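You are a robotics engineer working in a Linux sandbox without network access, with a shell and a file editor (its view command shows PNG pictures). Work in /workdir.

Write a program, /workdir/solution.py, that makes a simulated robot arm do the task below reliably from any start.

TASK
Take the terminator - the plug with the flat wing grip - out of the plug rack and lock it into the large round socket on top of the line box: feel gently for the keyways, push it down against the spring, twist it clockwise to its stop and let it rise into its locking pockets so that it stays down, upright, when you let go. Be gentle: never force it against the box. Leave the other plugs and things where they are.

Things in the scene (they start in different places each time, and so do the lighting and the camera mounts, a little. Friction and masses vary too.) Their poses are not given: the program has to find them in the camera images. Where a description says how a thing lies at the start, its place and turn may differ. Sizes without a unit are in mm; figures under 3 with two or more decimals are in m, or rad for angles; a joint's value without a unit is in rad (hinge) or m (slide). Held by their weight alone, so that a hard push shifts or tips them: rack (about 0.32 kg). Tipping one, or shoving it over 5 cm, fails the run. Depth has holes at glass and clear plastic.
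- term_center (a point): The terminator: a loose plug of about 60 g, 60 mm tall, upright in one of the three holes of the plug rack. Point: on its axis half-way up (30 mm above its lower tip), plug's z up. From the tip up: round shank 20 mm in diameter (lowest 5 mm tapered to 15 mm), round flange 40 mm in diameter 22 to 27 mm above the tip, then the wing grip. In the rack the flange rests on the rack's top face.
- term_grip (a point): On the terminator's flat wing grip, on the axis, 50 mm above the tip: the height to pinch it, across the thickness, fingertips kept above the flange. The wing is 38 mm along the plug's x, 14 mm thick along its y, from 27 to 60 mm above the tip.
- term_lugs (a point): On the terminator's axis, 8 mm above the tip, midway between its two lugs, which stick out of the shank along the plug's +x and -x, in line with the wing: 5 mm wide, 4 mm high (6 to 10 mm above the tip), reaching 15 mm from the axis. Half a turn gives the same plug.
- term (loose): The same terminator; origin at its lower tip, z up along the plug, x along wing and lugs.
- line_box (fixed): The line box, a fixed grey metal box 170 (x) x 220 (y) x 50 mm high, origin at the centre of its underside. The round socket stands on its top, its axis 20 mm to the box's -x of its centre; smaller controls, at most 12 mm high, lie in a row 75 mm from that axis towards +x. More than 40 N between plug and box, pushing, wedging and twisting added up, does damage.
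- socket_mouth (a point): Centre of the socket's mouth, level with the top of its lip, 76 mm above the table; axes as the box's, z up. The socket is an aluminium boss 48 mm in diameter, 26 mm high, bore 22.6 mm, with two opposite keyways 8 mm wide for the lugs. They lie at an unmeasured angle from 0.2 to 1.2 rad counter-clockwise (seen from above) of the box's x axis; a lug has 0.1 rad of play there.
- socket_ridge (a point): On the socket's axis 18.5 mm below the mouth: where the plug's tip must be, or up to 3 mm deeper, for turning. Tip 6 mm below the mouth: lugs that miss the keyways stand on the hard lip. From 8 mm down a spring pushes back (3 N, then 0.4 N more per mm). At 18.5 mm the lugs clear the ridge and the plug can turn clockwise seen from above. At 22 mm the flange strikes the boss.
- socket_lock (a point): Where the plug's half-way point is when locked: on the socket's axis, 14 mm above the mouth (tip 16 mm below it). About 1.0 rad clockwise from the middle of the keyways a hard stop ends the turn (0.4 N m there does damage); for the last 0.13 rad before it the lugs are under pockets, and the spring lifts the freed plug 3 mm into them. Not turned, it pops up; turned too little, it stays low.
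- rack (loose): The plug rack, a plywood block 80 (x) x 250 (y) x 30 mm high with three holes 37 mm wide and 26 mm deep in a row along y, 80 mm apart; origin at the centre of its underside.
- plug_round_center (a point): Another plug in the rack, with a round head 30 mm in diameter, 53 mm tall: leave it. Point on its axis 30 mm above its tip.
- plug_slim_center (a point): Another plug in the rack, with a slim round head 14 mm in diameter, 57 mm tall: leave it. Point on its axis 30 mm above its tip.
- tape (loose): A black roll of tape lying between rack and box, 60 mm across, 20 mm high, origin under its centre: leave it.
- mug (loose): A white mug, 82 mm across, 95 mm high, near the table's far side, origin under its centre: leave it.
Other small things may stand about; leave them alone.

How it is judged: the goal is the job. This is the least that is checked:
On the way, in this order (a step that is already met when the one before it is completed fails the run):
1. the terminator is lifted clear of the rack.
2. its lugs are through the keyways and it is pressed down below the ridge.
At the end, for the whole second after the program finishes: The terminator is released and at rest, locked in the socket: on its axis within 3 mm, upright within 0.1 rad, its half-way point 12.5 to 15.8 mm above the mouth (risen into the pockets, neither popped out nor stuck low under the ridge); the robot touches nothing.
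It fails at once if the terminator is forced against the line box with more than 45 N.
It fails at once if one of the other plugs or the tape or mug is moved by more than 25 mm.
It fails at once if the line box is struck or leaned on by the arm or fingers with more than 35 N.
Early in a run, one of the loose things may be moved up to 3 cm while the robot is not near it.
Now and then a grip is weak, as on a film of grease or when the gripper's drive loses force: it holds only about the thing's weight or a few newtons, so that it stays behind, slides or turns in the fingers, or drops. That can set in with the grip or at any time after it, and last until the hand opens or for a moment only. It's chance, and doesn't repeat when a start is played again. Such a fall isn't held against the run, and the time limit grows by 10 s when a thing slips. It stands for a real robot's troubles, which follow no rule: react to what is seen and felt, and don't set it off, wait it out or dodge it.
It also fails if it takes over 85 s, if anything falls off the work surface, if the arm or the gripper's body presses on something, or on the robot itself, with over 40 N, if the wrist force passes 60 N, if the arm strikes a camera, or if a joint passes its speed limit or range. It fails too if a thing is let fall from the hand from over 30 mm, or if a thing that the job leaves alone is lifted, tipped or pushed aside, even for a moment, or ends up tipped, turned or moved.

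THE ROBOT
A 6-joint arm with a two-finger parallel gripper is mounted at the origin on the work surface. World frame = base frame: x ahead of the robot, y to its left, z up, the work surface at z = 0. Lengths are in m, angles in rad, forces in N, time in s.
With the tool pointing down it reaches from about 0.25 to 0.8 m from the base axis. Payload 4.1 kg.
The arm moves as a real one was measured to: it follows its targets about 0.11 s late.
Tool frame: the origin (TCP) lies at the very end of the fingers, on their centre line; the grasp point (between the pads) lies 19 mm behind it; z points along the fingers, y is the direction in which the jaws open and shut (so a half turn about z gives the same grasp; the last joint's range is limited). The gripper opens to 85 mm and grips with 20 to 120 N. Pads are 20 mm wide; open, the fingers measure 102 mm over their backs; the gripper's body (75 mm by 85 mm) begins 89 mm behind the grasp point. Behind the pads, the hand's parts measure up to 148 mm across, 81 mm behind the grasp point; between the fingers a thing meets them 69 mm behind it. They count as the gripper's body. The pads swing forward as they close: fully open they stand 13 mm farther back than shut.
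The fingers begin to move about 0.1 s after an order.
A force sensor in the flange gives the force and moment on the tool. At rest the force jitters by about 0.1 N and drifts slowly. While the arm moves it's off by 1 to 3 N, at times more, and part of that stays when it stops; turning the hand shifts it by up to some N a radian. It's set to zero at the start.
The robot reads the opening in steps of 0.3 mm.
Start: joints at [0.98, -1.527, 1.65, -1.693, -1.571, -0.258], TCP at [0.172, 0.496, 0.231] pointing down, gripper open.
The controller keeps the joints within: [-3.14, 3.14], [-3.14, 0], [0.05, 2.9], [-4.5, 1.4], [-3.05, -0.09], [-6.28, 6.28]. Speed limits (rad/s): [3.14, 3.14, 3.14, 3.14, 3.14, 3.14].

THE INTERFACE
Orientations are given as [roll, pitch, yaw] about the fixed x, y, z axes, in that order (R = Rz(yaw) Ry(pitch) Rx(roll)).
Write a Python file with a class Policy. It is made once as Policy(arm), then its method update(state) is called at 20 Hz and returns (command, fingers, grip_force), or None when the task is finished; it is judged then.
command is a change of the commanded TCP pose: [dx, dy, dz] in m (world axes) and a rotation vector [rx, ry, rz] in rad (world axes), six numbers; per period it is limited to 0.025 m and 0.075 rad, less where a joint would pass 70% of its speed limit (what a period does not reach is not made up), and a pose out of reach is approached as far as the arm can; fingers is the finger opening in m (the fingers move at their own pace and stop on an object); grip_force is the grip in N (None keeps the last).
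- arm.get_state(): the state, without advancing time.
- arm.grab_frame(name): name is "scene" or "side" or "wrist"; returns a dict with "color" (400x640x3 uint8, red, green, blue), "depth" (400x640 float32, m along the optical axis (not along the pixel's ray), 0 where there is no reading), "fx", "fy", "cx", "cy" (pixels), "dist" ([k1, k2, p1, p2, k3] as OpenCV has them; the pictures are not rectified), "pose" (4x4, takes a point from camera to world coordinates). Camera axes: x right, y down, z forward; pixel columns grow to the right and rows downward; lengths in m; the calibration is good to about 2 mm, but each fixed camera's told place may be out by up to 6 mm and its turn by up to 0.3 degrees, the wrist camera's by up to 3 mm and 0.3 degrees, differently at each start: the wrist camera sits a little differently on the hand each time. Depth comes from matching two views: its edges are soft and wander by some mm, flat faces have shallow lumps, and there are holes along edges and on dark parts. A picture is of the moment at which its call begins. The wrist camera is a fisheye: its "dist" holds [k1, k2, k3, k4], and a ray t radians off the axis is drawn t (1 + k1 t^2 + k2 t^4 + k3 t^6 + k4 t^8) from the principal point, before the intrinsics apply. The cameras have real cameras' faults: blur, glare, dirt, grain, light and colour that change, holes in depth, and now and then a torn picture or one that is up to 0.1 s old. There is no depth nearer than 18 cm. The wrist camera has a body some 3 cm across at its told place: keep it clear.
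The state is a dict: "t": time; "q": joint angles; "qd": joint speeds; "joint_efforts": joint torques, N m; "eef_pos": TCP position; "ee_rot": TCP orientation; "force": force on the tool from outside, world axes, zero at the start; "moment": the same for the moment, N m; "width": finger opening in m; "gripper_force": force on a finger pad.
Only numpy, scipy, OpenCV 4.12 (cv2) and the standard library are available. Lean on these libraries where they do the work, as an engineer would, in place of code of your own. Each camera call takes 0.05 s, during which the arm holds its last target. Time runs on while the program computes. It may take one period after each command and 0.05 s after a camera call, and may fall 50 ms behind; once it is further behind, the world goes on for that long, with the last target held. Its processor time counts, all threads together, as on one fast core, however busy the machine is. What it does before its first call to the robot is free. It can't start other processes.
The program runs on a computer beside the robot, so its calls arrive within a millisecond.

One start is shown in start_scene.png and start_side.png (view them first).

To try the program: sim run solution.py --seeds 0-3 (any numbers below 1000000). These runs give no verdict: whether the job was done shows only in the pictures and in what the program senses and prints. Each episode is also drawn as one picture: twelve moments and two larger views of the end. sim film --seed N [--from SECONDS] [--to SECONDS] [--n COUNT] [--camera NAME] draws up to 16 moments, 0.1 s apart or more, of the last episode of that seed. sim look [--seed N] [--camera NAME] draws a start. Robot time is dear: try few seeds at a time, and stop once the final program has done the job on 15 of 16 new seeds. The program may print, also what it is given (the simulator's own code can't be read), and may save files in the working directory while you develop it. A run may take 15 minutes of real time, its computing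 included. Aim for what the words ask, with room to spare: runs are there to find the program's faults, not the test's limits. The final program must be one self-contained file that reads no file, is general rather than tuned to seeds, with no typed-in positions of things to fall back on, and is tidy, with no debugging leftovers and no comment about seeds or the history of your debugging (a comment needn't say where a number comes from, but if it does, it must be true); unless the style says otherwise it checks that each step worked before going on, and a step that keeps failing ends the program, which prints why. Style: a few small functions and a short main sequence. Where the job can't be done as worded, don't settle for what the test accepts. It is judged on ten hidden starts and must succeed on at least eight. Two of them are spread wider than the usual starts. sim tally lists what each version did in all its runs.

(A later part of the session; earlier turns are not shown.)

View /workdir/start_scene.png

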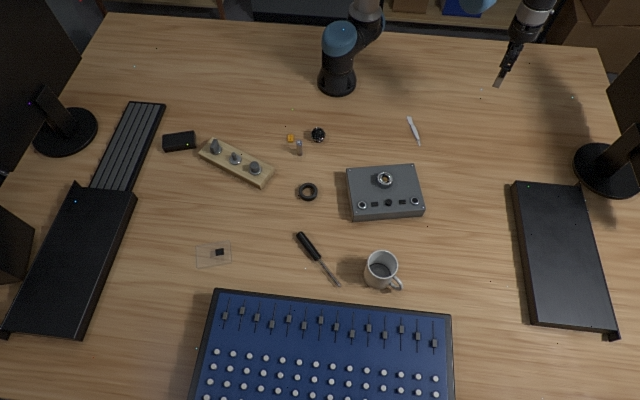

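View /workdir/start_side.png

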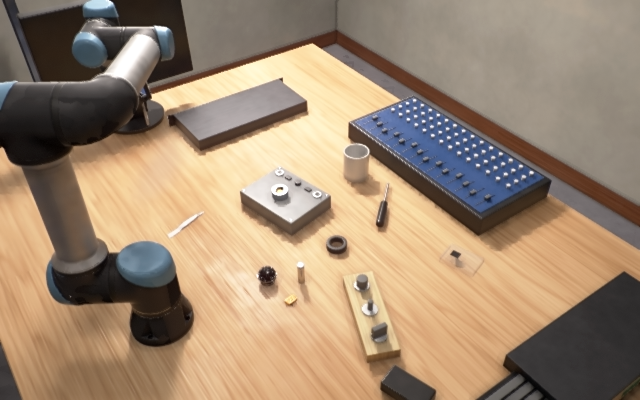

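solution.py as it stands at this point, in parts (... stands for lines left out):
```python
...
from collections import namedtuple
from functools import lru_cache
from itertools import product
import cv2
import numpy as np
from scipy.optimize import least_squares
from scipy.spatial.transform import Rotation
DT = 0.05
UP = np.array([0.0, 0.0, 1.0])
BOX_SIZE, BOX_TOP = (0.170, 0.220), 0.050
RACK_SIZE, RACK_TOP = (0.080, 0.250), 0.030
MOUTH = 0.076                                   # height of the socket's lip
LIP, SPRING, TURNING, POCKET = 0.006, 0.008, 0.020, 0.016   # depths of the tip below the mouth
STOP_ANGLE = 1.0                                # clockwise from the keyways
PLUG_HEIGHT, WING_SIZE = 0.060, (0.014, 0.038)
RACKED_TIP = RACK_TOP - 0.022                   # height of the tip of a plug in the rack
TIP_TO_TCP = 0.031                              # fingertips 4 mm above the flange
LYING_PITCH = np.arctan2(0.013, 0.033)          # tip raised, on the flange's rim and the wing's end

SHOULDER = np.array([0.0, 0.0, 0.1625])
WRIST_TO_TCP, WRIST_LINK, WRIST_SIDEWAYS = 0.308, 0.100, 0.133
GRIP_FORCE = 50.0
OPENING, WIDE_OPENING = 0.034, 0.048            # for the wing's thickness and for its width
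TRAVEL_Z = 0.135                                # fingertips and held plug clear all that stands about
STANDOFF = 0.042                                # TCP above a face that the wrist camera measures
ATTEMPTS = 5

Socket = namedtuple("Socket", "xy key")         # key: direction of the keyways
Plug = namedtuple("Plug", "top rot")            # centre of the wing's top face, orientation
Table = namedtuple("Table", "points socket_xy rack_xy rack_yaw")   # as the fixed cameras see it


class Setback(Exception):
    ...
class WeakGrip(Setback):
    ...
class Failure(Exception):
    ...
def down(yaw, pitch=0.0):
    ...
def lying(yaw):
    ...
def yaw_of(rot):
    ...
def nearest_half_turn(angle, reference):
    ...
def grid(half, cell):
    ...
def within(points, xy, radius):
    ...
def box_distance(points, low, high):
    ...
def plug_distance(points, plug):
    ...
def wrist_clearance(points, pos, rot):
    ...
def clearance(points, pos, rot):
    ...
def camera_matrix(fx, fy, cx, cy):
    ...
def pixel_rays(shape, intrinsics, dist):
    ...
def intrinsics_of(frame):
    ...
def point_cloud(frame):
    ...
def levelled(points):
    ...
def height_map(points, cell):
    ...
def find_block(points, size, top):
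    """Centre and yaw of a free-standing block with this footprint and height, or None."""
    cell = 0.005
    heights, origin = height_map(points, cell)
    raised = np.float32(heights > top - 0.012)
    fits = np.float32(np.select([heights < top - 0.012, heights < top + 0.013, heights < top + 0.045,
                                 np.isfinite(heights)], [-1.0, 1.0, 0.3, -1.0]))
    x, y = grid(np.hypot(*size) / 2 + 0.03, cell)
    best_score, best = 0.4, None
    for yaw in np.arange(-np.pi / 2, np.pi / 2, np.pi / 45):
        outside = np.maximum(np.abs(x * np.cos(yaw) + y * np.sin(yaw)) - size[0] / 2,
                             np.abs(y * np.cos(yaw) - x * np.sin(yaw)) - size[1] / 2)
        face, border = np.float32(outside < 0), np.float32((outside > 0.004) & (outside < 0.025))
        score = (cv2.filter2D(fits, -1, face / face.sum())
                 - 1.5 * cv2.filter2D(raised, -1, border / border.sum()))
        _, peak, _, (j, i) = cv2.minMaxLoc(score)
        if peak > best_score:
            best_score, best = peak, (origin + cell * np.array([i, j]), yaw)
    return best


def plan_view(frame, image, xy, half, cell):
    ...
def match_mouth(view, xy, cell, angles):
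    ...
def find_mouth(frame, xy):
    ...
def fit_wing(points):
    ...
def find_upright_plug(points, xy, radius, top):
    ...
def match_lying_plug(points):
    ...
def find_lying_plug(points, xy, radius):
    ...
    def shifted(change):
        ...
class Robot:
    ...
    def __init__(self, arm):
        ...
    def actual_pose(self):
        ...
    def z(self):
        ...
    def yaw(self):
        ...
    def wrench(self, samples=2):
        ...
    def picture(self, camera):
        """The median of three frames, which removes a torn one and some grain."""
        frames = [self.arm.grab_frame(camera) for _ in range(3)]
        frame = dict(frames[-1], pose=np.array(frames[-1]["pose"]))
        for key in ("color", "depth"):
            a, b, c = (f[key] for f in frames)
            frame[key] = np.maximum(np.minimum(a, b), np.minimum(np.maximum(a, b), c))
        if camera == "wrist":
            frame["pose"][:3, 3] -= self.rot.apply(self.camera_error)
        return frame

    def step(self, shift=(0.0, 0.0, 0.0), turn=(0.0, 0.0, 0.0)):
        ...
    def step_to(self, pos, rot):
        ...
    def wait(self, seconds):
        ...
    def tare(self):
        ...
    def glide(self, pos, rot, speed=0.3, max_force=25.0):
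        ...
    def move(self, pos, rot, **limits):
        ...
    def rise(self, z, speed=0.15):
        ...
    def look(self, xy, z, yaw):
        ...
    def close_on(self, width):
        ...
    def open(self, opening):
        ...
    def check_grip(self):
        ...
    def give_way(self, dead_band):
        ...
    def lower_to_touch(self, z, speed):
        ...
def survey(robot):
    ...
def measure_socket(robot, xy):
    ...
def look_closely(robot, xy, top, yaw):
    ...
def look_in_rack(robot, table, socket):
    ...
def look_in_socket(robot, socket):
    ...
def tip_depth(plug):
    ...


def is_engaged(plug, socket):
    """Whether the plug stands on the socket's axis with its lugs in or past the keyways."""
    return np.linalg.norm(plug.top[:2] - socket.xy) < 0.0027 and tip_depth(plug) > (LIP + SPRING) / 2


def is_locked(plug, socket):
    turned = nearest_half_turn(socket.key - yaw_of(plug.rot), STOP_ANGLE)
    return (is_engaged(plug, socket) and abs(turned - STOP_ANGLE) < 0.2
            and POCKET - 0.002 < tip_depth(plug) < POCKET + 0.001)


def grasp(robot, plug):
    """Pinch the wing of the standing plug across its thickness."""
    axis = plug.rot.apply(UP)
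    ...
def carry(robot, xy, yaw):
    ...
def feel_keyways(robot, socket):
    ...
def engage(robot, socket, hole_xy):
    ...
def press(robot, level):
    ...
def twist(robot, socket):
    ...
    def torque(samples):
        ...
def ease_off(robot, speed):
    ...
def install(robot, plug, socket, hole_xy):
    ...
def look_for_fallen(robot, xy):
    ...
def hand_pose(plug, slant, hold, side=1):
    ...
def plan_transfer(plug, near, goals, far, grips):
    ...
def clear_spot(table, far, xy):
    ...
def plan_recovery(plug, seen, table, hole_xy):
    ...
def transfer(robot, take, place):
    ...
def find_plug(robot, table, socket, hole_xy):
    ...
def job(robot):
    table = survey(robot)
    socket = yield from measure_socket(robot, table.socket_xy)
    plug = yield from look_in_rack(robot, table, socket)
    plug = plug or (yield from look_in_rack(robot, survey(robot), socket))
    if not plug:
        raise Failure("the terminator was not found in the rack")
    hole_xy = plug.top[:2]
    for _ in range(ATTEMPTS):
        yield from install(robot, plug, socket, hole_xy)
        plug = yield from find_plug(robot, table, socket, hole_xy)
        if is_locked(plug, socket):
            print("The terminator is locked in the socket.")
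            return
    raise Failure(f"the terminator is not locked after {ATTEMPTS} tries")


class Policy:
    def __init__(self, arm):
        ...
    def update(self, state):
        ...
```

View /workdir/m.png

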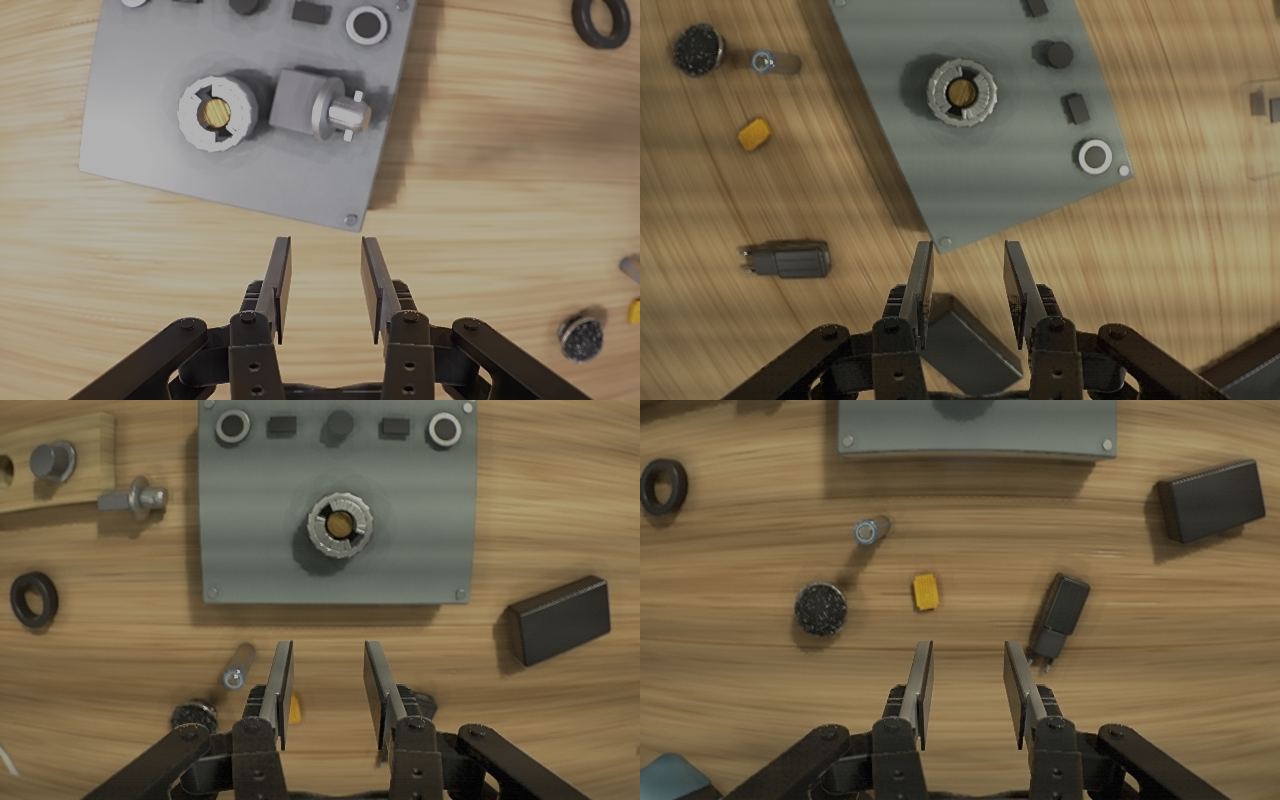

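```bash
cd /workdir; cat > t4.py <<'E'
from solution import *
import pickle,time
o=pickle.load(open('d/r_225649700.pk','rb'));f=o['pics'][-1][2];P=point_cloud(f)
p=find_lying_plug(P,f['pose'][:2,3],.09);seen=P[plug_distance(P,p)>.004]
T=levelled(point_cloud(o['pics'][0][2]));T=Table(T[T[:,2]<.15],0,0,0);things=T.points[T.points[:,2]>.015]
t=time.time();sp=clear_spot(T,things,p.top[:2]);print(sp,time.time()-t)
near=seen[seen[:,2]>p.top[2]-.002][::3]
for hold in(.016,.012):
  for side in(1,-1):
    pose=hand_pose(p,np.pi/2+LYING_PITCH,hold,side);print(clearance(near,*pose),pose[0]-p.top, sp and clearance(things,*hand_pose(sp,np.pi/2+LYING_PITCH,hold,side)))
    L=pose[1].inv().apply(near-pose[0]);L[:,1]=abs(L[:,1]);d=box_distance(L,(-.01,.019,-.045),(.01,.032,-.003));print((L[np.argsort(d)[:5]]*1e3).round(1))
E
python3 t4.py
```

```text
Plug(top=array([0.41174668, 0.10944501, 0.0065    ]), rot=Rotation.from_matrix(array([[ 1.00000000e+00, -8.97726156e-17, -2.27884332e-16],
                            [-2.44929360e-16, -3.66524518e-01, -9.30408393e-01],
                            [ 0.00000000e+00,  9.30408393e-01, -3.66524518e-01]]))) 0.16541266441345215
-0.01051495812180605 [-0.00379599 -0.01555789  0.00292277] 0.04688330043789269
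[[ 20.2  19.9   3.9]
 [ 22.   18.3   4.8]
 [-25.7  18.9  -9.3]
 [-25.8  18.9  -3.8]
 [-25.9  19.7 -14.6]]
-0.010514958121806035 [-0.00379599 -0.01555789  0.00292277] 0.04688330043789269
[[-20.2  19.9   3.9]
 [-22.   18.3   4.8]
 [ 25.7  18.9  -9.3]
 [ 25.8  18.9  -3.8]
 [ 25.9  19.7 -14.6]]
-0.010068260669856048 [-0.00290558 -0.01193031  0.00149174] 0.049907358217869346
[[-21.9  18.9 -10.7]
 [-22.1  18.9  -5.2]
 [-22.2  19.7 -16. ]
 [-22.3  18.   -1.3]
 [-22.4  17.4 -14.3]]
-0.010068260669856034 [-0.00290558 -0.01193031  0.00149174] 0.04990735821786937
[[ 21.9  18.9 -10.7]
 [ 22.1  18.9  -5.2]
 [ 22.2  19.7 -16. ]
 [ 22.3  18.   -1.3]
 [ 22.4  17.4 -14.3]]
```

```bash
cd /workdir; cat >> t4.py <<'E'
pose=hand_pose(p,np.pi/2+LYING_PITCH,.016,1);L=pose[1].inv().apply(near-pose[0]);L[:,1]=abs(L[:,1])
d=box_distance(L,(-0.020, -1.000, -0.110), (0.020, 0.070, -0.045));print((d<0).sum(),near[d<0][:10].round(3),p.top,f['pose'][:3,3])
Z=np.zeros((400,640));Z[f['depth']>0]=P[:,2]
im=cv2.applyColorMap((Z/.13*255).clip(0,255).astype('u1'),cv2.COLORMAP_TURBO);im[f['depth']==0]=255
cv2.imwrite('m.png',cv2.resize(im,None,fx=2,fy=2,interpolation=0))
E
python3 t4.py | tail -11
```

View /workdir/m.png

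```text
 [ 22.4  17.4 -14.3]]
98 [[0.433 0.25  0.129]
 [0.432 0.248 0.127]
 [0.436 0.246 0.135]
 [0.435 0.244 0.134]
 [0.437 0.248 0.14 ]
 [0.437 0.247 0.139]
 [0.437 0.246 0.139]
 [0.437 0.244 0.14 ]
 [0.436 0.243 0.139]
 [0.437 0.249 0.142]] [0.50174668 0.25444501 0.05647486] [0.50701678 0.22766731 0.32641009]
```

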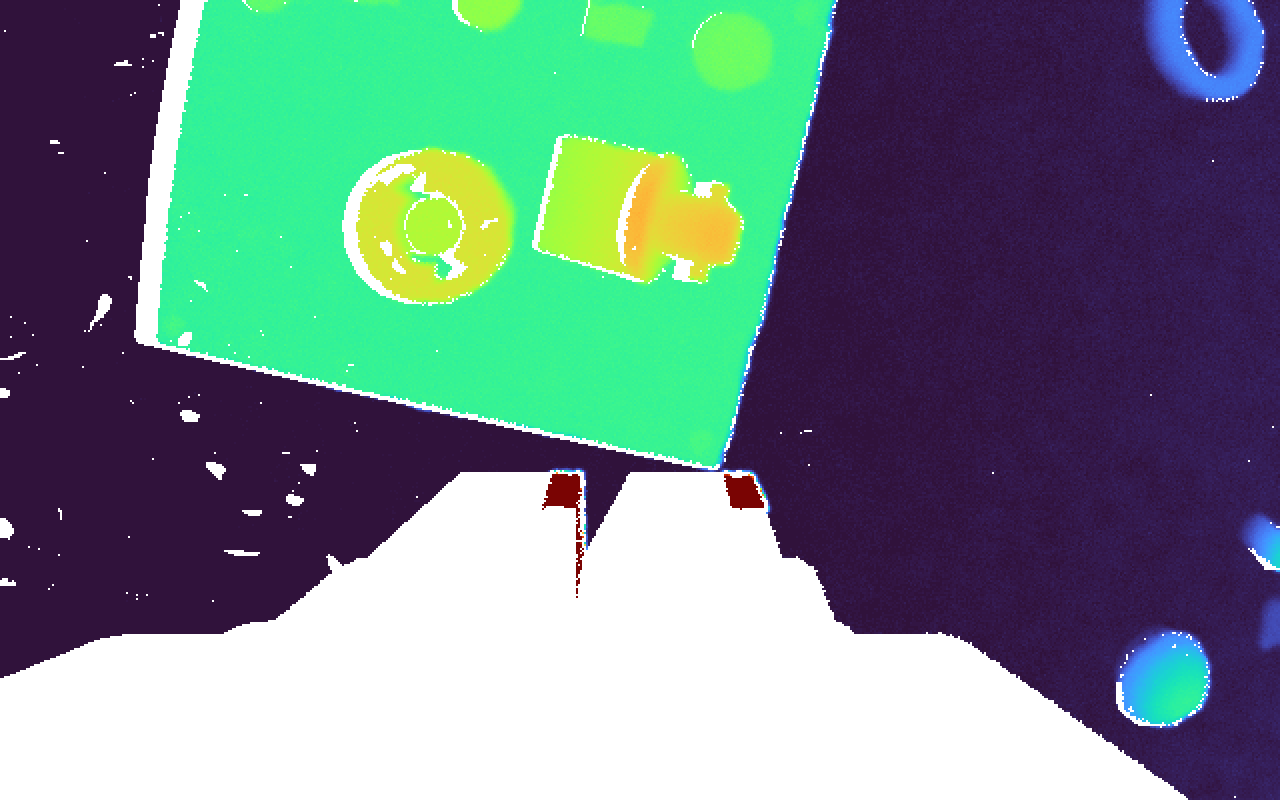

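```bash
cd /workdir; cat > edit5.py <<'E'
s=open('solution.py').read()
def rep(a,b,n=1):
    global s
    assert s.count(a)==n,a
    s=s.replace(a,b)
rep('''            frame["pose"][:3, 3] -=''','''            frame["depth"][FINGERS_IN_PICTURE] = 0.0
            frame["pose"][:3, 3] -=''')
rep("ATTEMPTS = 5\n","FINGERS_IN_PICTURE = np.s_[222:, 225:415]       # rows and columns of the wrist picture\nATTEMPTS = 5\n")
rep("/ face.sum())","/ face.sum(), borderType=cv2.BORDER_CONSTANT)")
rep("/ border.sum()))","/ border.sum(), borderType=cv2.BORDER_CONSTANT))")
open('solution.py','w').write(s)
E
python3 edit5.py; cat > t5.py <<'E'
from solution import *
import pickle,glob,inspect
src=inspect.getsource(find_block).replace("    best_score, best","    ALL=-9\n    best_score, best").replace("        _, peak","        ALL=np.maximum(ALL,score)\n        _, peak").replace("    return best","    return ALL,origin")
exec(src)
seen=set()
def frames():
    for fn in sorted(glob.glob('d/r_*')): yield pickle.load(open(fn,'rb'))['pics'][0][2]
    for fn in sorted(glob.glob('d/s1_*')): yield pickle.load(open(fn,'rb'))['scene']
for f in frames():
    k=round(f['pose'][0,3],5)
    if k in seen: continue
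    seen.add(k);P=levelled(point_cloud(f));out=''
    for size,top in((BOX_SIZE,BOX_TOP),(RACK_SIZE,RACK_TOP)):
        A,o=find_block(P,size,top)
        for _ in range(2):
            i=np.array(np.unravel_index(A.argmax(),A.shape));out+=' %.2f (%.2f,%5.2f)'%(A.max(),*(o+i*.005));A[max(i[0]-25,0):i[0]+25,max(i[1]-25,0):i[1]+25]=-9
        out+=' |'
    print(out)
E
python3 t5.py
```

```text
 0.40 (0.47, 0.26) -0.00 (0.95, 0.29) | 0.35 (0.49,-0.12) -0.07 (0.10,-0.60) |
 0.36 (0.53,-0.23) -0.01 (0.95, 0.30) | 0.29 (0.64, 0.15) -0.02 (0.83,-0.60) |
 0.38 (0.45,-0.31) -0.01 (0.95, 0.29) | 0.36 (0.49, 0.31) -0.06 (0.31,-0.52) |
 0.38 (0.61, 0.29) -0.02 (0.95,-0.17) | 0.26 (0.47,-0.30) -0.07 (0.10,-0.60) |
 0.40 (0.57, 0.15) -0.01 (0.95,-0.17) | 0.35 (0.48,-0.11) 0.03 (0.82,-0.60) |
 0.38 (0.43,-0.19) 0.00 (0.95, 0.29) | 0.29 (0.53, 0.21) -0.06 (0.38,-0.34) |
 0.37 (0.58, 0.09) -0.01 (0.95,-0.17) | 0.29 (0.59,-0.20) -0.03 (0.32,-0.33) |
 0.40 (0.53,-0.19) -0.01 (0.92, 0.28) | 0.33 (0.59, 0.31) -0.04 (0.70,-0.60) |
 0.39 (0.45, 0.28) -0.01 (0.95, 0.29) | 0.33 (0.49,-0.26) -0.04 (0.30,-0.36) |
 0.36 (0.41, 0.31) -0.01 (0.95, 0.29) | 0.28 (0.62,-0.12) -0.06 (0.10,-0.60) |
 0.36 (0.50,-0.23) -0.01 (0.95, 0.29) | 0.35 (0.38, 0.25) -0.07 (0.10,-0.60) |
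 0.37 (0.51, 0.29) -0.01 (0.95,-0.17) | 0.30 (0.58,-0.27) -0.03 (0.87,-0.60) |
 0.36 (0.56,-0.09) -0.02 (0.95, 0.29) | 0.38 (0.43, 0.13) 0.01 (0.83,-0.60) |
 0.37 (0.53, 0.11) -0.00 (0.95, 0.29) | 0.40 (0.58,-0.31) -0.08 (0.10,-0.60) |
 0.39 (0.51, 0.18) -0.01 (0.95, 0.30) | 0.33 (0.55,-0.25) -0.04 (0.70,-0.60) |
 0.37 (0.65,-0.20) -0.01 (0.95, 0.29) | 0.28 (0.51, 0.31) -0.08 (0.95,-0.60) |
 0.38 (0.49,-0.19) -0.01 (0.95, 0.28) | 0.32 (0.54, 0.15) -0.07 (0.10,-0.60) |
 0.38 (0.58, 0.17) -0.01 (0.95,-0.17) | 0.38 (0.58,-0.17) -0.04 (0.86,-0.60) |
 0.37 (0.50, 0.29) -0.02 (0.95,-0.18) | 0.36 (0.48,-0.14) -0.02 (0.41,-0.52) |
 0.34 (0.47,-0.10) -0.01 (0.95,-0.17) | 0.27 (0.55, 0.17) 0.04 (0.31,-0.33) |
 0.38 (0.47,-0.25) -0.02 (0.95,-0.17) | 0.37 (0.49, 0.29) 0.05 (0.42,-0.54) |
```

```bash
cd /workdir; sed -n '/^def find_block/,/return best/p' solution.py; cat > t6.py <<'E'
from solution import *
import pickle,glob
P=levelled(point_cloud(pickle.load(open(sorted(glob.glob('d/s1_*'))[0],'rb'))['scene']))
h,o=height_map(P,.005);top=.05;size=BOX_SIZE
fits = np.float32(np.select([h < top - 0.012, h < top + 0.013, h < top + 0.045,np.isfinite(h)], [-1.0, 1.0, 0.3, -1.0]))
print(fits.flags['C_CONTIGUOUS'],h.shape,np.isnan(h).mean())
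x,y=grid(np.hypot(*size)/2+.03,.005);yaw=-.17
out=np.maximum(np.abs(x * np.cos(yaw) + y * np.sin(yaw)) - size[0] / 2,np.abs(y * np.cos(yaw) - x * np.sin(yaw)) - size[1] / 2)
f=np.float32(out<0);b=np.float32((out>.004)&(out<.025))
i=tuple(np.round((np.array([.575,.17])-o)/.005).astype(int))
for bt in(0,4): print(cv2.filter2D(fits,-1,f/f.sum(),borderType=bt)[i],cv2.filter2D(np.float32(h>.038),-1,b/b.sum(),borderType=bt)[i])
cv2.imwrite('m.png',cv2.resize(np.uint8(fits*127+127),None,fx=4,fy=4,interpolation=0))
E
python3 t6.py
```

View /workdir/m.png

```text
def find_block(points, size, top):
    """Centre and yaw of a free-standing block with this footprint and height, or None."""
    cell = 0.005
    heights, origin = height_map(points, cell)
    raised = np.float32(heights > top - 0.012)
    fits = np.float32(np.select([heights < top - 0.012, heights < top + 0.013, heights < top + 0.045,
                                 np.isfinite(heights)], [-1.0, 1.0, 0.3, -1.0]))
    x, y = grid(np.hypot(*size) / 2 + 0.03, cell)
    best_score, best = 0.4, None
    for yaw in np.arange(-np.pi / 2, np.pi / 2, np.pi / 45):
        outside = np.maximum(np.abs(x * np.cos(yaw) + y * np.sin(yaw)) - size[0] / 2,
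                             np.abs(y * np.cos(yaw) - x * np.sin(yaw)) - size[1] / 2)
        face, border = np.float32(outside < 0), np.float32((outside > 0.004) & (outside < 0.025))
        score = (cv2.filter2D(fits, -1, face / face.sum(), borderType=cv2.BORDER_CONSTANT)
                 - 1.5 * cv2.filter2D(raised, -1, border / border.sum(), borderType=cv2.BORDER_CONSTANT))
        _, peak, _, (j, i) = cv2.minMaxLoc(score)
        if peak > best_score:
            best_score, best = peak, (origin + cell * np.array([i, j]), yaw)
    return best
True (171, 241) 0.08206546795758414
0.8951236 0.014588859
0.8951236 0.014588859
```

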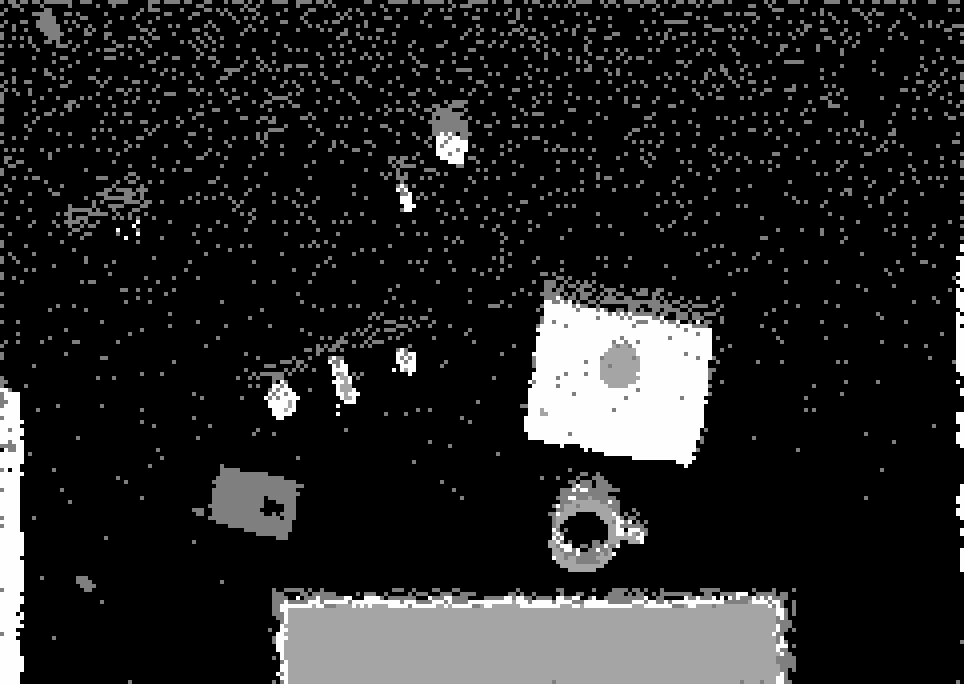

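```bash
cd /workdir; sed -i 's/"    ALL=-9\\n    best_score, best")/"    ALL=-9\\n    best_score, best",1)/' t5.py; python3 t5.py; python3 - <<'E'
s=open('solution.py').read()
a='''print("The terminator is locked in the socket.")'''
b='''print(f"The terminator is locked: tip {1000 * tip_depth(plug):.1f} mm deep, "
                  f"turned {angle_turned(plug, socket):.2f} rad.")'''
assert a in s; s=s.replace(a,b)
a='''def is_locked(plug, socket):
    turned = nearest_half_turn(socket.key - yaw_of(plug.rot), STOP_ANGLE)
    return (is_engaged(plug, socket) and abs(turned - STOP_ANGLE) < 0.2
'''
b='''def angle_turned(plug, socket):
    return nearest_half_turn(socket.key - yaw_of(plug.rot), STOP_ANGLE)


def is_locked(plug, socket):
    return (is_engaged(plug, socket) and abs(angle_turned(plug, socket) - STOP_ANGLE) < 0.2
'''
assert a in s; s=s.replace(a,b)
open('solution.py','w').write(s)
E
cat solution.py; awk 'length>120{print FILENAME": "FNR}' solution.py
```

```text
 0.87 (0.47, 0.25) 0.05 (0.93,-0.14) | 0.75 (0.49,-0.12) -0.03 (0.95,-0.60) |
 0.86 (0.53,-0.23) 0.05 (0.93, 0.28) | 0.74 (0.64, 0.16) 0.01 (0.91,-0.60) |
 0.87 (0.46,-0.30) 0.04 (0.92,-0.15) | 0.78 (0.49, 0.30) -0.04 (0.31,-0.52) |
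 0.88 (0.61, 0.29) 0.03 (0.93,-0.14) | 0.79 (0.48,-0.30) -0.04 (0.95,-0.60) |
 0.90 (0.57, 0.15) 0.04 (0.93,-0.14) | 0.74 (0.48,-0.11) 0.04 (0.83,-0.60) |
 0.87 (0.44,-0.19) 0.04 (0.93,-0.14) | 0.81 (0.54, 0.21) -0.02 (0.94,-0.60) |
 0.92 (0.58, 0.09) 0.03 (0.93, 0.27) | 0.82 (0.59,-0.20) -0.03 (0.94,-0.60) |
 0.89 (0.54,-0.19) 0.04 (0.93, 0.27) | 0.78 (0.59, 0.30) -0.00 (0.94,-0.60) |
 0.88 (0.45, 0.29) 0.03 (0.93, 0.27) | 0.78 (0.48,-0.26) -0.03 (0.95,-0.60) |
 0.85 (0.41, 0.31) 0.04 (0.92,-0.15) | 0.81 (0.62,-0.12) -0.01 (0.95,-0.60) |
 0.89 (0.51,-0.23) 0.04 (0.93, 0.27) | 0.71 (0.38, 0.25) -0.02 (0.91,-0.60) |
 0.87 (0.52, 0.30) 0.04 (0.93,-0.14) | 0.78 (0.58,-0.27) 0.02 (0.93,-0.60) |
 0.90 (0.56,-0.09) 0.04 (0.93, 0.27) | 0.75 (0.43, 0.12) 0.02 (0.84,-0.60) |
 0.88 (0.53, 0.11) 0.04 (0.93, 0.27) | 0.80 (0.58,-0.31) -0.07 (0.95,-0.60) |
 0.85 (0.51, 0.18) 0.03 (0.93, 0.28) | 0.79 (0.55,-0.25) 0.01 (0.95,-0.60) |
 0.93 (0.65,-0.20) 0.04 (0.93, 0.27) | 0.78 (0.51, 0.31) 0.00 (0.94,-0.60) |
 0.89 (0.49,-0.18) 0.05 (0.93, 0.26) | 0.78 (0.54, 0.15) -0.06 (0.95,-0.60) |
 0.88 (0.58, 0.17) 0.04 (0.93,-0.14) | 0.80 (0.58,-0.17) 0.00 (0.89,-0.60) |
 0.89 (0.51, 0.30) 0.04 (0.93, 0.27) | 0.72 (0.48,-0.14) -0.02 (0.41,-0.52) |
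 0.75 (0.47,-0.10) 0.03 (0.93, 0.27) | 0.79 (0.55, 0.17) 0.04 (0.31,-0.33) |
 0.86 (0.47,-0.26) 0.04 (0.93,-0.14) | 0.76 (0.49, 0.29) 0.05 (0.42,-0.54) |
"""Take the terminator from the plug rack and lock it into the line box's bayonet socket.

The fixed cameras find box and rack, the wrist camera measures socket and plug, and the force
sensor finds the lip, the keyways, the stop and the pockets. Motions are generators that yield
one command per period. Units: m, rad, N, s.
"""
from collections import namedtuple
from functools import lru_cache
from itertools import product

import cv2
import numpy as np
from scipy.optimize import least_squares
from scipy.spatial.transform import Rotation

DT = 0.05
UP = np.array([0.0, 0.0, 1.0])

BOX_SIZE, BOX_TOP = (0.170, 0.220), 0.050
RACK_SIZE, RACK_TOP = (0.080, 0.250), 0.030
MOUTH = 0.076                                   # height of the socket's lip
LIP, SPRING, TURNING, POCKET = 0.006, 0.008, 0.020, 0.016   # depths of the tip below the mouth
STOP_ANGLE = 1.0                                # clockwise from the keyways
PLUG_HEIGHT, WING_SIZE = 0.060, (0.014, 0.038)
RACKED_TIP = RACK_TOP - 0.022                   # height of the tip of a plug in the rack
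TIP_TO_TCP = 0.031                              # fingertips 4 mm above the flange
LYING_PITCH = np.arctan2(0.013, 0.033)          # tip raised, on the flange's rim and the wing's end

SHOULDER = np.array([0.0, 0.0, 0.1625])
WRIST_TO_TCP, WRIST_LINK, WRIST_SIDEWAYS = 0.308, 0.100, 0.133
GRIP_FORCE = 50.0
OPENING, WIDE_OPENING = 0.034, 0.048            # for the wing's thickness and for its width
TRAVEL_Z = 0.135                                # fingertips and held plug clear all that stands about
STANDOFF = 0.042                                # TCP above a face that the wrist camera measures
FINGERS_IN_PICTURE = np.s_[222:, 225:415]       # rows and columns of the wrist picture
ATTEMPTS = 5

Socket = namedtuple("Socket", "xy key")         # key: direction of the keyways
Plug = namedtuple("Plug", "top rot")            # centre of the wing's top face, orientation
Table = namedtuple("Table", "points socket_xy rack_xy rack_yaw")   # as the fixed cameras see it


class Setback(Exception):
    """A step did not work; the plug is looked for anew and taken again."""


class WeakGrip(Setback):
    """The fingers have lost their force, so the plug must not be lifted."""


class Failure(Exception):
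    """The job cannot be carried on."""


# ---------------------------------------------------------------- geometry

def down(yaw, pitch=0.0):
    """Orientation of the hand pointing down, or leaning by pitch towards its camera's side."""
    return Rotation.from_euler("xyz", [np.pi, pitch, yaw])


def lying(yaw):
    """Orientation of a plug lying with its wing flat, the wing's end towards yaw, its y side up."""
    return Rotation.from_euler("xz", [np.pi / 2 + LYING_PITCH, yaw + np.pi / 2])


def yaw_of(rot):
    x = rot.apply([1.0, 0.0, 0.0])
    return np.arctan2(x[1], x[0])


def nearest_half_turn(angle, reference):
    return reference + (angle - reference + np.pi / 2) % np.pi - np.pi / 2


def grid(half, cell):
    line = np.arange(-round(half / cell), round(half / cell) + 1) * cell
    return np.meshgrid(line, line, indexing="ij")


def within(points, xy, radius):
    return points[np.linalg.norm(points[:, :2] - xy, axis=1) < radius]


def box_distance(points, low, high):
    """Signed distance from a box with these corners; in (radius, z) coordinates, from a cylinder."""
    excess = np.maximum(np.subtract(low, points), np.subtract(points, high))
    return np.linalg.norm(np.maximum(excess, 0), axis=-1) + np.minimum(excess.max(axis=-1), 0)


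def plug_distance(points, plug):
    """Signed distance from the terminator: shank, flange, lugs and wing."""
    local = plug.rot.inv().apply(points - plug.top) + PLUG_HEIGHT * UP
    polar = np.c_[np.linalg.norm(local[:, :2], axis=1), local[:, 2]]
    return np.min([box_distance(polar, (-1, 0.001), (0.010, 0.024)),
                   box_distance(polar, (-1, 0.022), (0.020, 0.027)),
                   box_distance(local, (-0.015, -0.0025, 0.006), (0.015, 0.0025, 0.010)),
                   box_distance(local, (-0.019, -0.007, 0.025), (0.019, 0.007, 0.060))], axis=0)


def wrist_clearance(points, pos, rot):
    """Room around the arm's first wrist joint, which swings low as the hand leans towards the base."""
    pointing = rot.apply(UP)
    wrist = pos - WRIST_TO_TCP * pointing
    pan = np.arctan2(wrist[1], wrist[0]) - np.arcsin(min(WRIST_SIDEWAYS / np.linalg.norm(wrist[:2]), 1.0))
    axis = np.array([-np.sin(pan), np.cos(pan), 0.0])
    link = np.cross(axis, pointing)
    joint = wrist + WRIST_LINK * link / np.linalg.norm(link) - WRIST_SIDEWAYS * axis
    if not 0.28 < np.linalg.norm(joint - SHOULDER) < 0.75:
        return -np.inf
    nearest = joint + np.outer(np.clip((points - joint) @ axis, -0.05, WRIST_SIDEWAYS), axis)
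    return np.linalg.norm(points - nearest, axis=1).min(initial=joint[2] - 0.02) - 0.07


def clearance(points, pos, rot):
    """Room between the points and the wrist and wide-open hand at this pose; negative if there is none."""
    local = rot.inv().apply(points - pos)
    local[:, 1] = np.abs(local[:, 1])
    parts = [((-0.010, 0.019, -0.045), (0.010, WIDE_OPENING / 2 + 0.008, -0.003)),   # fingers
             ((-0.020, -1.000, -0.110), (0.020, 0.070, -0.045)),                     # their links
             ((-0.042, -1.000, -0.360), (0.042, 0.047, -0.100)),                     # body
             ((0.000, -1.000, -0.215), (0.100, 0.025, -0.165))]                      # camera
    distance = np.min([box_distance(local, *part) for part in parts], axis=0)
    return min(np.partition(distance, 3)[3], wrist_clearance(points, pos, rot))      # a few stray points do not count


# ---------------------------------------------------------------- vision

def camera_matrix(fx, fy, cx, cy):
    return np.array([[fx, 0, cx], [0, fy, cy], [0, 0, 1]])


@lru_cache(maxsize=None)
def pixel_rays(shape, intrinsics, dist):
    pixels = np.indices(shape, float)[::-1].reshape(2, -1).T.reshape(-1, 1, 2).copy()
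    undistort = cv2.fisheye.undistortPoints if len(dist) == 4 else cv2.undistortPoints
    rays = undistort(pixels, camera_matrix(*intrinsics), np.array(dist)).reshape(-1, 2)
    return np.c_[rays, np.ones(len(rays))]


def intrinsics_of(frame):
    return tuple(frame[k] for k in ("fx", "fy", "cx", "cy"))


def point_cloud(frame):
    rays = pixel_rays(frame["depth"].shape, intrinsics_of(frame), tuple(frame["dist"]))
    depth = frame["depth"].ravel()
    points = rays[depth > 0] * depth[depth > 0, None]
    return points @ frame["pose"][:3, :3].T + frame["pose"][:3, 3]


def levelled(points):
    """The points within the arm's working area, with the table's plane brought to z = 0."""
    points = points[(points[:, 0] > 0.1) & (points[:, 0] < 0.95) & (np.abs(points[:, 1]) < 0.6)]
    basis = np.c_[points[:, :2], np.ones(len(points))]
    plane = np.array([0.0, 0.0, np.median(points[:, 2])])
    for tolerance in (0.015, 0.008, 0.005):
        table = np.abs(points[:, 2] - basis @ plane) < tolerance
        plane = np.linalg.lstsq(basis[table], points[table, 2], rcond=None)[0]
    return points - np.outer(basis @ plane, UP)


def height_map(points, cell):
    """Highest point of each cell (NaN where there is none), and the place of cell (0, 0)."""
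    origin = points[:, :2].min(axis=0)
    index = np.round((points[:, :2] - origin) / cell).astype(int)
    heights = np.full(index.max(axis=0) + 1, np.nan)
    np.fmax.at(heights, tuple(index.T), points[:, 2])
    return heights, origin


def find_block(points, size, top):
    """Centre and yaw of a free-standing block with this footprint and height, or None."""
    cell = 0.005
    heights, origin = height_map(points, cell)
    raised = np.float32(heights > top - 0.012)
    fits = np.float32(np.select([heights < top - 0.012, heights < top + 0.013, heights < top + 0.045,
                                 np.isfinite(heights)], [-1.0, 1.0, 0.3, -1.0]))
    x, y = grid(np.hypot(*size) / 2 + 0.03, cell)
    best_score, best = 0.4, None
    for yaw in np.arange(-np.pi / 2, np.pi / 2, np.pi / 45):
        outside = np.maximum(np.abs(x * np.cos(yaw) + y * np.sin(yaw)) - size[0] / 2,
                             np.abs(y * np.cos(yaw) - x * np.sin(yaw)) - size[1] / 2)
        face, border = np.float32(outside < 0), np.float32((outside > 0.004) & (outside < 0.025))
        score = (cv2.filter2D(fits, -1, face / face.sum(), borderType=cv2.BORDER_CONSTANT)
                 - 1.5 * cv2.filter2D(raised, -1, border / border.sum(), borderType=cv2.BORDER_CONSTANT))
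        _, peak, _, (j, i) = cv2.minMaxLoc(score)
        if peak > best_score:
            best_score, best = peak, (origin + cell * np.array([i, j]), yaw)
    return best


def plan_view(frame, image, xy, half, cell):
    """A wrist image resampled onto a square at the lip's height; rows along x, columns along y."""
    x, y = grid(half, cell)
    world = np.stack([x + xy[0], y + xy[1], np.full_like(x, MOUTH)], axis=-1).reshape(1, -1, 3)
    local = (world - frame["pose"][:3, 3]) @ frame["pose"][:3, :3]
    pixels, _ = cv2.fisheye.projectPoints(local, np.zeros(3), np.zeros(3),
                                          camera_matrix(*intrinsics_of(frame)), frame["dist"])
    return cv2.remap(np.float32(image), np.float32(pixels.reshape(*x.shape, 2)), None, cv2.INTER_LINEAR)


def match_mouth(view, xy, cell, angles):
    """Best (score, centre, keyway angle) of a drawing of the bright lip with its dark bore and keyways."""
    x, y = grid(0.021, cell)
    radius, bearing = np.hypot(x, y), np.arctan2(y, x)
    matches = []
    for angle in angles:
        past_keyway = (np.abs(nearest_half_turn(bearing - angle, 0.0)) - 0.3) * radius
        in_metal = np.minimum(radius - 0.0113, np.maximum(past_keyway, radius - 0.0188))
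        drawing = np.clip(in_metal / 0.001 + 0.5, 0, 1) + 0.35 * (radius < 0.009)
        score = cv2.matchTemplate(view, np.float32(drawing), cv2.TM_CCOEFF_NORMED,
                                  mask=np.float32(radius < 0.021))
        _, peak, _, (j, i) = cv2.minMaxLoc(np.where(np.abs(score) <= 1, score, 0))
        matches.append((peak, xy + cell * (np.array([i, j]) - (len(score) - 1) / 2), angle))
    return max(matches, key=lambda match: match[0])


def find_mouth(frame, xy):
    """Centre of the socket's mouth near xy and the angle of its keyways, or None."""
    points = point_cloud(frame)
    at_lip_height = np.zeros(frame["depth"].shape)
    at_lip_height[frame["depth"] > 0] = np.clip((points[:, 2] - MOUTH) / 0.010 + 1.3, 0, 1)
    _, xy, key = match_mouth(plan_view(frame, at_lip_height, xy, 0.045, 0.0005), xy, 0.0005,
                             np.arange(0.0, np.pi, 0.2))
    lip = within(points, xy, 0.022)
    lip = lip[np.linalg.norm(lip[:, :2] - xy, axis=1) > 0.014]
    # Glare can wash out the colour and holes can spoil the depth, so the better match counts.
    blue = frame["color"][..., 2]               # the brass plunger is dark in blue
    matches = [match_mouth(plan_view(frame, image, xy, 0.024, 0.0002), xy, 0.0002, key + np.arange(-0.2, 0.21, 0.02))
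               for image in (blue, at_lip_height)]
    score, xy, key = max(matches, key=lambda match: match[0])
    return (np.r_[xy, np.median(lip[:, 2])], key) if score > 0.62 and len(lip) > 200 else None


def fit_wing(points):
    """(misfit of the size, Plug) for the top face of these points, taken to be the wing's."""
    face = points[points[:, 2] > np.percentile(points[:, 2], 70) - 0.004]
    for _ in range(3):
        centre = face.mean(axis=0)
        spread, axes = np.linalg.eigh(np.cov(face.T))
        face = points[np.abs((points - centre) @ axes[:, 0]) < 0.0025]
    along = axes[:, 2]
    yaw, pitch = np.arctan2(along[1], along[0]), -np.arcsin(along[2])
    rot = Rotation.from_euler("xyz", [0.0, pitch if abs(pitch) > 0.07 else 0.0, yaw])
    return np.abs(np.sqrt(12 * spread[1:]) - WING_SIZE).sum(), Plug(centre, rot)


def find_upright_plug(points, xy, radius, top):
    """The terminator standing within radius of xy with its top at about this height, or None."""
    points = within(points, xy, radius + 0.025)
    points = points[np.abs(points[:, 2] - top) < 0.018]
    if len(points) < 300:
        return None
    cell = 0.002
    heights, origin = height_map(points, cell)
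    count, labels = cv2.connectedComponents(np.uint8(np.isfinite(heights)))
    label = labels[tuple(np.round((points[:, :2] - origin) / cell).astype(int).T)]
    fits = [fit_wing(points[label == k]) for k in range(1, count) if np.sum(label == k) > 300]
    misfit, plug = min(fits, key=lambda fit: fit[0], default=(np.inf, None))
    return plug if misfit < 0.008 else None


def match_lying_plug(points):
    """The lying pose in which the plug's relief best matches the points' height map."""
    cell = 0.002
    heights, origin = height_map(points, cell)
    seen, heights = np.float32(np.isfinite(heights)), np.float32(np.nan_to_num(heights))
    solid = np.mgrid[-20:21, -20:21, -60:1].reshape(3, -1).T * 0.001
    solid = solid[np.abs(plug_distance(solid, Plug(np.zeros(3), Rotation.identity()))) < 0.0006]
    matches = []
    for yaw in np.arange(-np.pi, np.pi, np.pi / 18):
        relief, corner = height_map(lying(yaw).apply(solid), cell)
        mask = np.float32(cv2.erode(np.uint8(np.isfinite(relief)), np.ones((3, 3)), borderValue=0))
        relief = np.float32(np.nan_to_num(relief)) * mask
< truncated lines 297-466 >
...pressed + 1 if force > 2.5 else 0
            rate = 0.00025 * (force - 5.0) if pressed else -speed
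            yield from self.step(self.give_way(2.0) + rate * DT * UP)
        return pressed > 0


# ---------------------------------------------------------------- steps of the job

def survey(robot):
    """Rough places of the socket and the rack, from a fixed camera."""
    for camera in ("scene", "side", "scene"):
        points = levelled(point_cloud(robot.picture(camera)))
        box, rack = find_block(points, BOX_SIZE, BOX_TOP), find_block(points, RACK_SIZE, RACK_TOP)
        if box and rack:
            middle = within(points, box[0], 0.055)
            boss = middle[middle[:, 2] > np.median(middle[:, 2]) + 0.014]
            if len(boss) > 20:
                return Table(points[points[:, 2] < 0.15], boss[:, :2].mean(axis=0), *rack)
    raise Failure("line box and rack were not found in the fixed cameras' pictures")


def measure_socket(robot, xy):
    """See the socket from two sides: the mean is its place, the difference the camera's error."""
    views = []
    for yaw in (np.pi / 2, -np.pi / 2):
        for nudge in (0.0, 0.015, -0.015):
            frame = yield from robot.look(xy + nudge, MOUTH + STANDOFF, yaw)
            mouth = find_mouth(frame, xy)
            if mouth:
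                break
        else:
            raise Failure("the socket's mouth was not recognised")
        views.append(mouth)
        xy = mouth[0][:2]
    centre = (views[0][0] + views[1][0]) / 2
    robot.camera_error = robot.rot.inv().apply(np.r_[views[1][0][:2] - centre[:2], centre[2] - MOUTH])
    key = nearest_half_turn(views[0][1], 0.6)
    return Socket(centre[:2], (key + nearest_half_turn(views[1][1], key)) / 2)


def look_closely(robot, xy, top, yaw):
    """The plug standing near xy, measured from straight above, or None."""
    frame = yield from robot.look(xy, top + STANDOFF, yaw)
    return find_upright_plug(point_cloud(frame), xy, 0.03, top)


def look_in_rack(robot, table, socket):
    top = RACKED_TIP + PLUG_HEIGHT
    frame = yield from robot.look(table.rack_xy + (0.02, 0.0), TRAVEL_Z, table.rack_yaw)
    plug = find_upright_plug(point_cloud(frame), table.rack_xy, 0.13, top + 0.003)
    if not plug:
        return None
    return (yield from look_closely(robot, plug.top[:2], top, nearest_half_turn(yaw_of(plug.rot), socket.key / 2)))


def look_in_socket(robot, socket):
    """The plug standing in the socket, or None. Its lean follows from its tip being in the bore."""
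    plug = yield from look_closely(robot, socket.xy, MOUTH - LIP + PLUG_HEIGHT - 0.006, robot.yaw)
    if not plug:
        return None
    axis = np.r_[plug.top[:2] - socket.xy, PLUG_HEIGHT]
    lean = Rotation.align_vectors([axis], [UP])[0]
    upright = Rotation.from_euler("z", yaw_of(plug.rot))
    return Plug(plug.top, lean * upright if lean.magnitude() > 0.045 else upright)


def tip_depth(plug):
    return MOUTH + PLUG_HEIGHT - plug.top[2]


def is_engaged(plug, socket):
    """Whether the plug stands on the socket's axis with its lugs in or past the keyways."""
    return np.linalg.norm(plug.top[:2] - socket.xy) < 0.0027 and tip_depth(plug) > (LIP + SPRING) / 2


def angle_turned(plug, socket):
    return nearest_half_turn(socket.key - yaw_of(plug.rot), STOP_ANGLE)


def is_locked(plug, socket):
    return (is_engaged(plug, socket) and abs(angle_turned(plug, socket) - STOP_ANGLE) < 0.2
            and POCKET - 0.002 < tip_depth(plug) < POCKET + 0.001)


def grasp(robot, plug):
    """Pinch the wing of the standing plug across its thickness."""
    axis = plug.rot.apply(UP)
    rot = min((plug.rot * down(half) for half in (0.0, np.pi)), key=lambda r: (r * robot.rot.inv()).magnitude())
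    yield from robot.move(plug.top + 0.012 * axis, rot)
    yield from robot.move(plug.top - (PLUG_HEIGHT - TIP_TO_TCP) * axis, rot, speed=0.04, max_force=8.0)
    yield from robot.tare()
    yield from robot.close_on(WING_SIZE[0])


def carry(robot, xy, yaw):
    yield from robot.rise(TRAVEL_Z, speed=0.08)
    yield from robot.move(np.r_[xy, TRAVEL_Z], down(yaw), speed=0.2)
    yield from robot.tare()


def feel_keyways(robot, socket):
    """Stand the lugs on the lip and turn until they drop in. Returns the TCP's height at depth 0."""
    expected = MOUTH - LIP + TIP_TO_TCP
    touched = yield from robot.lower_to_touch(expected + 0.009, 0.008)
    touched = touched or (yield from robot.lower_to_touch(expected - 0.006, 0.004))
    robot.check_grip()
    if not touched:
        raise Setback("the lip was not felt")
    level = robot.z + LIP
    while robot.wrench(3)[2] > 1.5:
        if robot.yaw < socket.key - 0.25:
            raise Setback("the keyways were not felt")
        yield from robot.step(robot.give_way(3.0), -0.2 * DT * UP)
        robot.check_grip()
    middle = np.clip(socket.key, robot.yaw - 0.25, robot.yaw - 0.08)
    yield from robot.glide(robot.pos, down(middle))
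    return level


def engage(robot, socket, hole_xy):
    """Bring the held plug into the keyways; failing that, stand it back in its hole in the rack."""
    yield from carry(robot, socket.xy, socket.key + 0.38)
    try:
        return (yield from feel_keyways(robot, socket))
    except Setback as setback:
        if robot.holding and not isinstance(setback, WeakGrip):
            yield from carry(robot, hole_xy, robot.yaw)
            yield from robot.move(np.r_[hole_xy, 0.085], robot.rot, speed=0.05, max_force=6.0)
            yield from robot.lower_to_touch(RACKED_TIP + TIP_TO_TCP - 0.005, 0.008)
        raise


def press(robot, level):
    """Push the plug down against the spring until its lugs are below the ridge."""
    while level - robot.z < TURNING - 0.0003:
        if robot.wrench()[2] > 13.0:
            raise Setback("the plug is blocked on its way down")
        speed = 0.006 if level - robot.z < TURNING - 0.002 else 0.002
        yield from robot.step(robot.give_way(3.0) - speed * DT * UP)
        robot.check_grip()
    yield from robot.wait(0.2)
    if robot.wrench(4)[2] < 4.0:
        raise Setback("the spring is not felt")


def twist(robot, socket):
    """Turn clockwise until the stop is felt, then take the load off it."""
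    history = [(np.inf, robot.wrench(4)[5])]

    def torque(samples):
        # The sensor's zero shifts as the hand turns, so compare with a little earlier in the turn.
        earlier = [moment for yaw, moment in history if yaw > robot.yaw + 0.045]
        return robot.wrench(samples)[5] - np.mean(earlier[-10:])

    while True:
        turned = socket.key - robot.yaw
        if turned > STOP_ANGLE + 0.2:
            raise Setback("the stop was not felt")
        yield from robot.step(robot.give_way(6.0), -(0.35 if 0.22 < turned < 0.78 else 0.1) * DT * UP)
        robot.check_grip()
        history.append((robot.yaw, robot.wrench(1)[5]))
        if torque(2) > 0.07:
            yield from robot.wait(0.2)
            if torque(3) > 0.07:
                break
    turned = socket.key - robot.yaw
    yield from robot.glide(robot.pos, down(robot.yaw + 0.06))
    if turned < STOP_ANGLE - 0.15:
        raise Setback(f"the turn was blocked after {turned:.2f} rad")


def ease_off(robot, speed):
    """Rise with the plug until nothing pushes on it any more, so that it cannot jump when let go."""
    limit = robot.pos[2] + 0.02
    while robot.wrench()[2] > 2.0 and robot.pos[2] < limit:
        yield from robot.step(robot.give_way(6.0) + speed * DT * UP)


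def install(robot, plug, socket, hole_xy):
    """One try at taking the standing plug and locking it; the hand ends open and above it."""
    try:
        yield from grasp(robot, plug)
        if is_engaged(plug, socket):
            level = robot.z + tip_depth(plug)
        else:
            level = yield from engage(robot, socket, hole_xy)
        yield from press(robot, level)
        yield from twist(robot, socket)
        yield from ease_off(robot, 0.002)
    except Setback as setback:
        print(f"At {robot.state['t']:.1f} s {setback}.")
        if robot.holding:
            robot.holding = False
            yield from ease_off(robot, 0.004)
    yield from robot.open(OPENING)
    yield from robot.rise(max(TRAVEL_Z, min(robot.pos[2] + 0.06, 0.16)))


# ---------------------------------------------------------------- recovering a dropped plug

def look_for_fallen(robot, xy):
    """The plug lying near xy (or None), and the points of everything else seen from above it."""
    for ahead in (0.02, -0.10, 0.14):
        frame = yield from robot.look((max(xy[0] + ahead, 0.36), xy[1]), 0.18, 0.0)
        plug = find_lying_plug(point_cloud(frame), xy, 0.3)
        if plug:
            middle = (plug.top - plug.rot.apply(UP) * PLUG_HEIGHT / 2)[:2]
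            points = point_cloud((yield from robot.look(middle + (0.01, 0.0), TRAVEL_Z, 0.0)))
            plug = find_lying_plug(points, middle, 0.08)
        if plug:
            return plug, points[plug_distance(points, plug) > 0.004]
    return None, None


def hand_pose(plug, slant, hold, side=1):
    """The hand across the wing's width, at slant to the plug's axis and hold below the wing's top."""
    return plug.top + plug.rot.apply([0.0, -0.003, -hold]), plug.rot * down(side * np.pi / 2, side * slant)


def plan_transfer(plug, near, goals, far, grips):
    """Hand poses (take, place) that bring the plug to one of the goals, or None."""
    for grip in grips:
        take = hand_pose(plug, *grip)
        if take[0][2] > plug.top[2] + 0.001 and clearance(near, *take) > 0.001:
            places = [hand_pose(goal, *grip) for goal in goals]
            for place in sorted(places, key=lambda pose: abs(yaw_of(pose[1]))):
                if clearance(far, *place) > 0.008:
                    return take, place
    return None


def clear_spot(table, far, xy):
    """A lying pose on bare table near xy in which the leaning hand can take the plug, or None."""
    offsets = np.stack(grid(0.18, 0.03), axis=-1).reshape(-1, 2)
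    for spot in sorted(xy + offsets, key=lambda spot: np.linalg.norm(spot - xy)):
        heights = within(table.points, spot, 0.06)[:, 2]
        if spot[0] > 0.35 and len(heights) > 500 and np.percentile(heights, 99) < 0.008:
            for yaw in np.arange(0, 2 * np.pi, np.pi / 4):
                plug = Plug(np.r_[spot + 0.025 * np.array([np.cos(yaw), np.sin(yaw)]), 0.0065], lying(yaw))
                if clearance(far, *hand_pose(plug, 1.1, 0.020)) > 0.012:
                    return plug
    return None


def plan_recovery(plug, seen, table, hole_xy):
    """Stand the lying plug in the rack, the hand leaning one way to take it and the other to set it down.

    Without room to lean, take it from straight above and lay it on a clear spot first.
    """
    things = table.points[table.points[:, 2] > 0.015]
    near = np.vstack([seen[seen[:, 2] > plug.top[2] - 0.002][::3],
                      things[np.linalg.norm(things[:, :2] - plug.top[:2], axis=1) > 0.09]])
    far = things[np.linalg.norm(things[:, :2] - hole_xy, axis=1) > 0.05]
    racked = [Plug(np.r_[hole_xy, RACKED_TIP + PLUG_HEIGHT], Rotation.from_euler("z", yaw))
              for yaw in np.arange(0, 2 * np.pi, np.pi / 8)]
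    sides = sorted((1, -1), key=lambda side: abs(yaw_of(hand_pose(plug, 1.1, 0.020, side)[1])))
    poses = plan_transfer(plug, near, racked, far, product((0.95, 1.1, 1.25), (0.020, 0.015), sides))
    if not poses and (spot := clear_spot(table, far, plug.top[:2])):
        poses = plan_transfer(plug, near, [spot], far, product([np.pi / 2 + LYING_PITCH], (0.016, 0.012), sides))
    if not poses:
        raise Failure("the terminator has fallen where the hand has no room to take it")
    return poses


def transfer(robot, take, place):
    """Pick the lying plug up at one hand pose and set it down at the other."""
    high = 0.16
    yield from robot.open(WIDE_OPENING)
    yield from robot.rise(high)
    try:
        start = take[0] - 0.035 * take[1].apply(UP)
        yield from robot.move(np.r_[start[:2], high], take[1])
        yield from robot.move(start, take[1], speed=0.12, max_force=10.0)
        yield from robot.move(*take, speed=0.03, max_force=8.0)
        yield from robot.close_on(WING_SIZE[1])
        yield from robot.rise(high, speed=0.1)
        yield from robot.move(np.r_[place[0][:2], high], place[1], speed=0.2)
        yield from robot.move(place[0] + 0.025 * UP, place[1], speed=0.1, max_force=10.0)
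        yield from robot.tare()
        yield from robot.lower_to_touch(place[0][2] - 0.003, 0.008)
    except Setback as setback:
        print(f"At {robot.state['t']:.1f} s {setback}.")
    yield from robot.open(WIDE_OPENING + 0.006)
    yield from robot.rise(high)
    robot.fingers = OPENING


def find_plug(robot, table, socket, hole_xy):
    """The plug standing in socket or rack; one that has fallen is first stood in the rack."""
    for _ in range(4):
        last_held = robot.pos[:2]
        if np.linalg.norm(last_held - socket.xy) < 0.04:
            if plug := (yield from look_in_socket(robot, socket)):
                return plug
        elif np.linalg.norm(last_held - hole_xy) < 0.04:
            if plug := (yield from look_in_rack(robot, table, socket)):
                return plug
        plug, surroundings = yield from look_for_fallen(robot, last_held)
        if not plug:
            plug = yield from look_in_rack(robot, table, socket)
            if plug := plug or (yield from look_in_socket(robot, socket)):
                return plug
            raise Failure("the terminator is lost: it is not in the rack, in the socket or lying nearby")
        yield from transfer(robot, *plan_recovery(plug, surroundings, table, hole_xy))
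    raise Failure("the fallen terminator could not be stood up")


# ---------------------------------------------------------------- main sequence

def job(robot):
    table = survey(robot)
    socket = yield from measure_socket(robot, table.socket_xy)
    plug = yield from look_in_rack(robot, table, socket)
    plug = plug or (yield from look_in_rack(robot, survey(robot), socket))
    if not plug:
        raise Failure("the terminator was not found in the rack")
    hole_xy = plug.top[:2]
    for _ in range(ATTEMPTS):
        yield from install(robot, plug, socket, hole_xy)
        plug = yield from find_plug(robot, table, socket, hole_xy)
        if is_locked(plug, socket):
            print(f"The terminator is locked: tip {1000 * tip_depth(plug):.1f} mm deep, "
                  f"turned {angle_turned(plug, socket):.2f} rad.")
            return
    raise Failure(f"the terminator is not locked after {ATTEMPTS} tries")


class Policy:
    def __init__(self, arm):
        self.robot = Robot(arm)
        self.commands = job(self.robot)

    def update(self, state):
        self.robot.state = state
        try:
            return next(self.commands, None)
        except (Failure, Setback) as reason:
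            print(f"Giving up: {reason}.")
            return None
solution.py: 278
```

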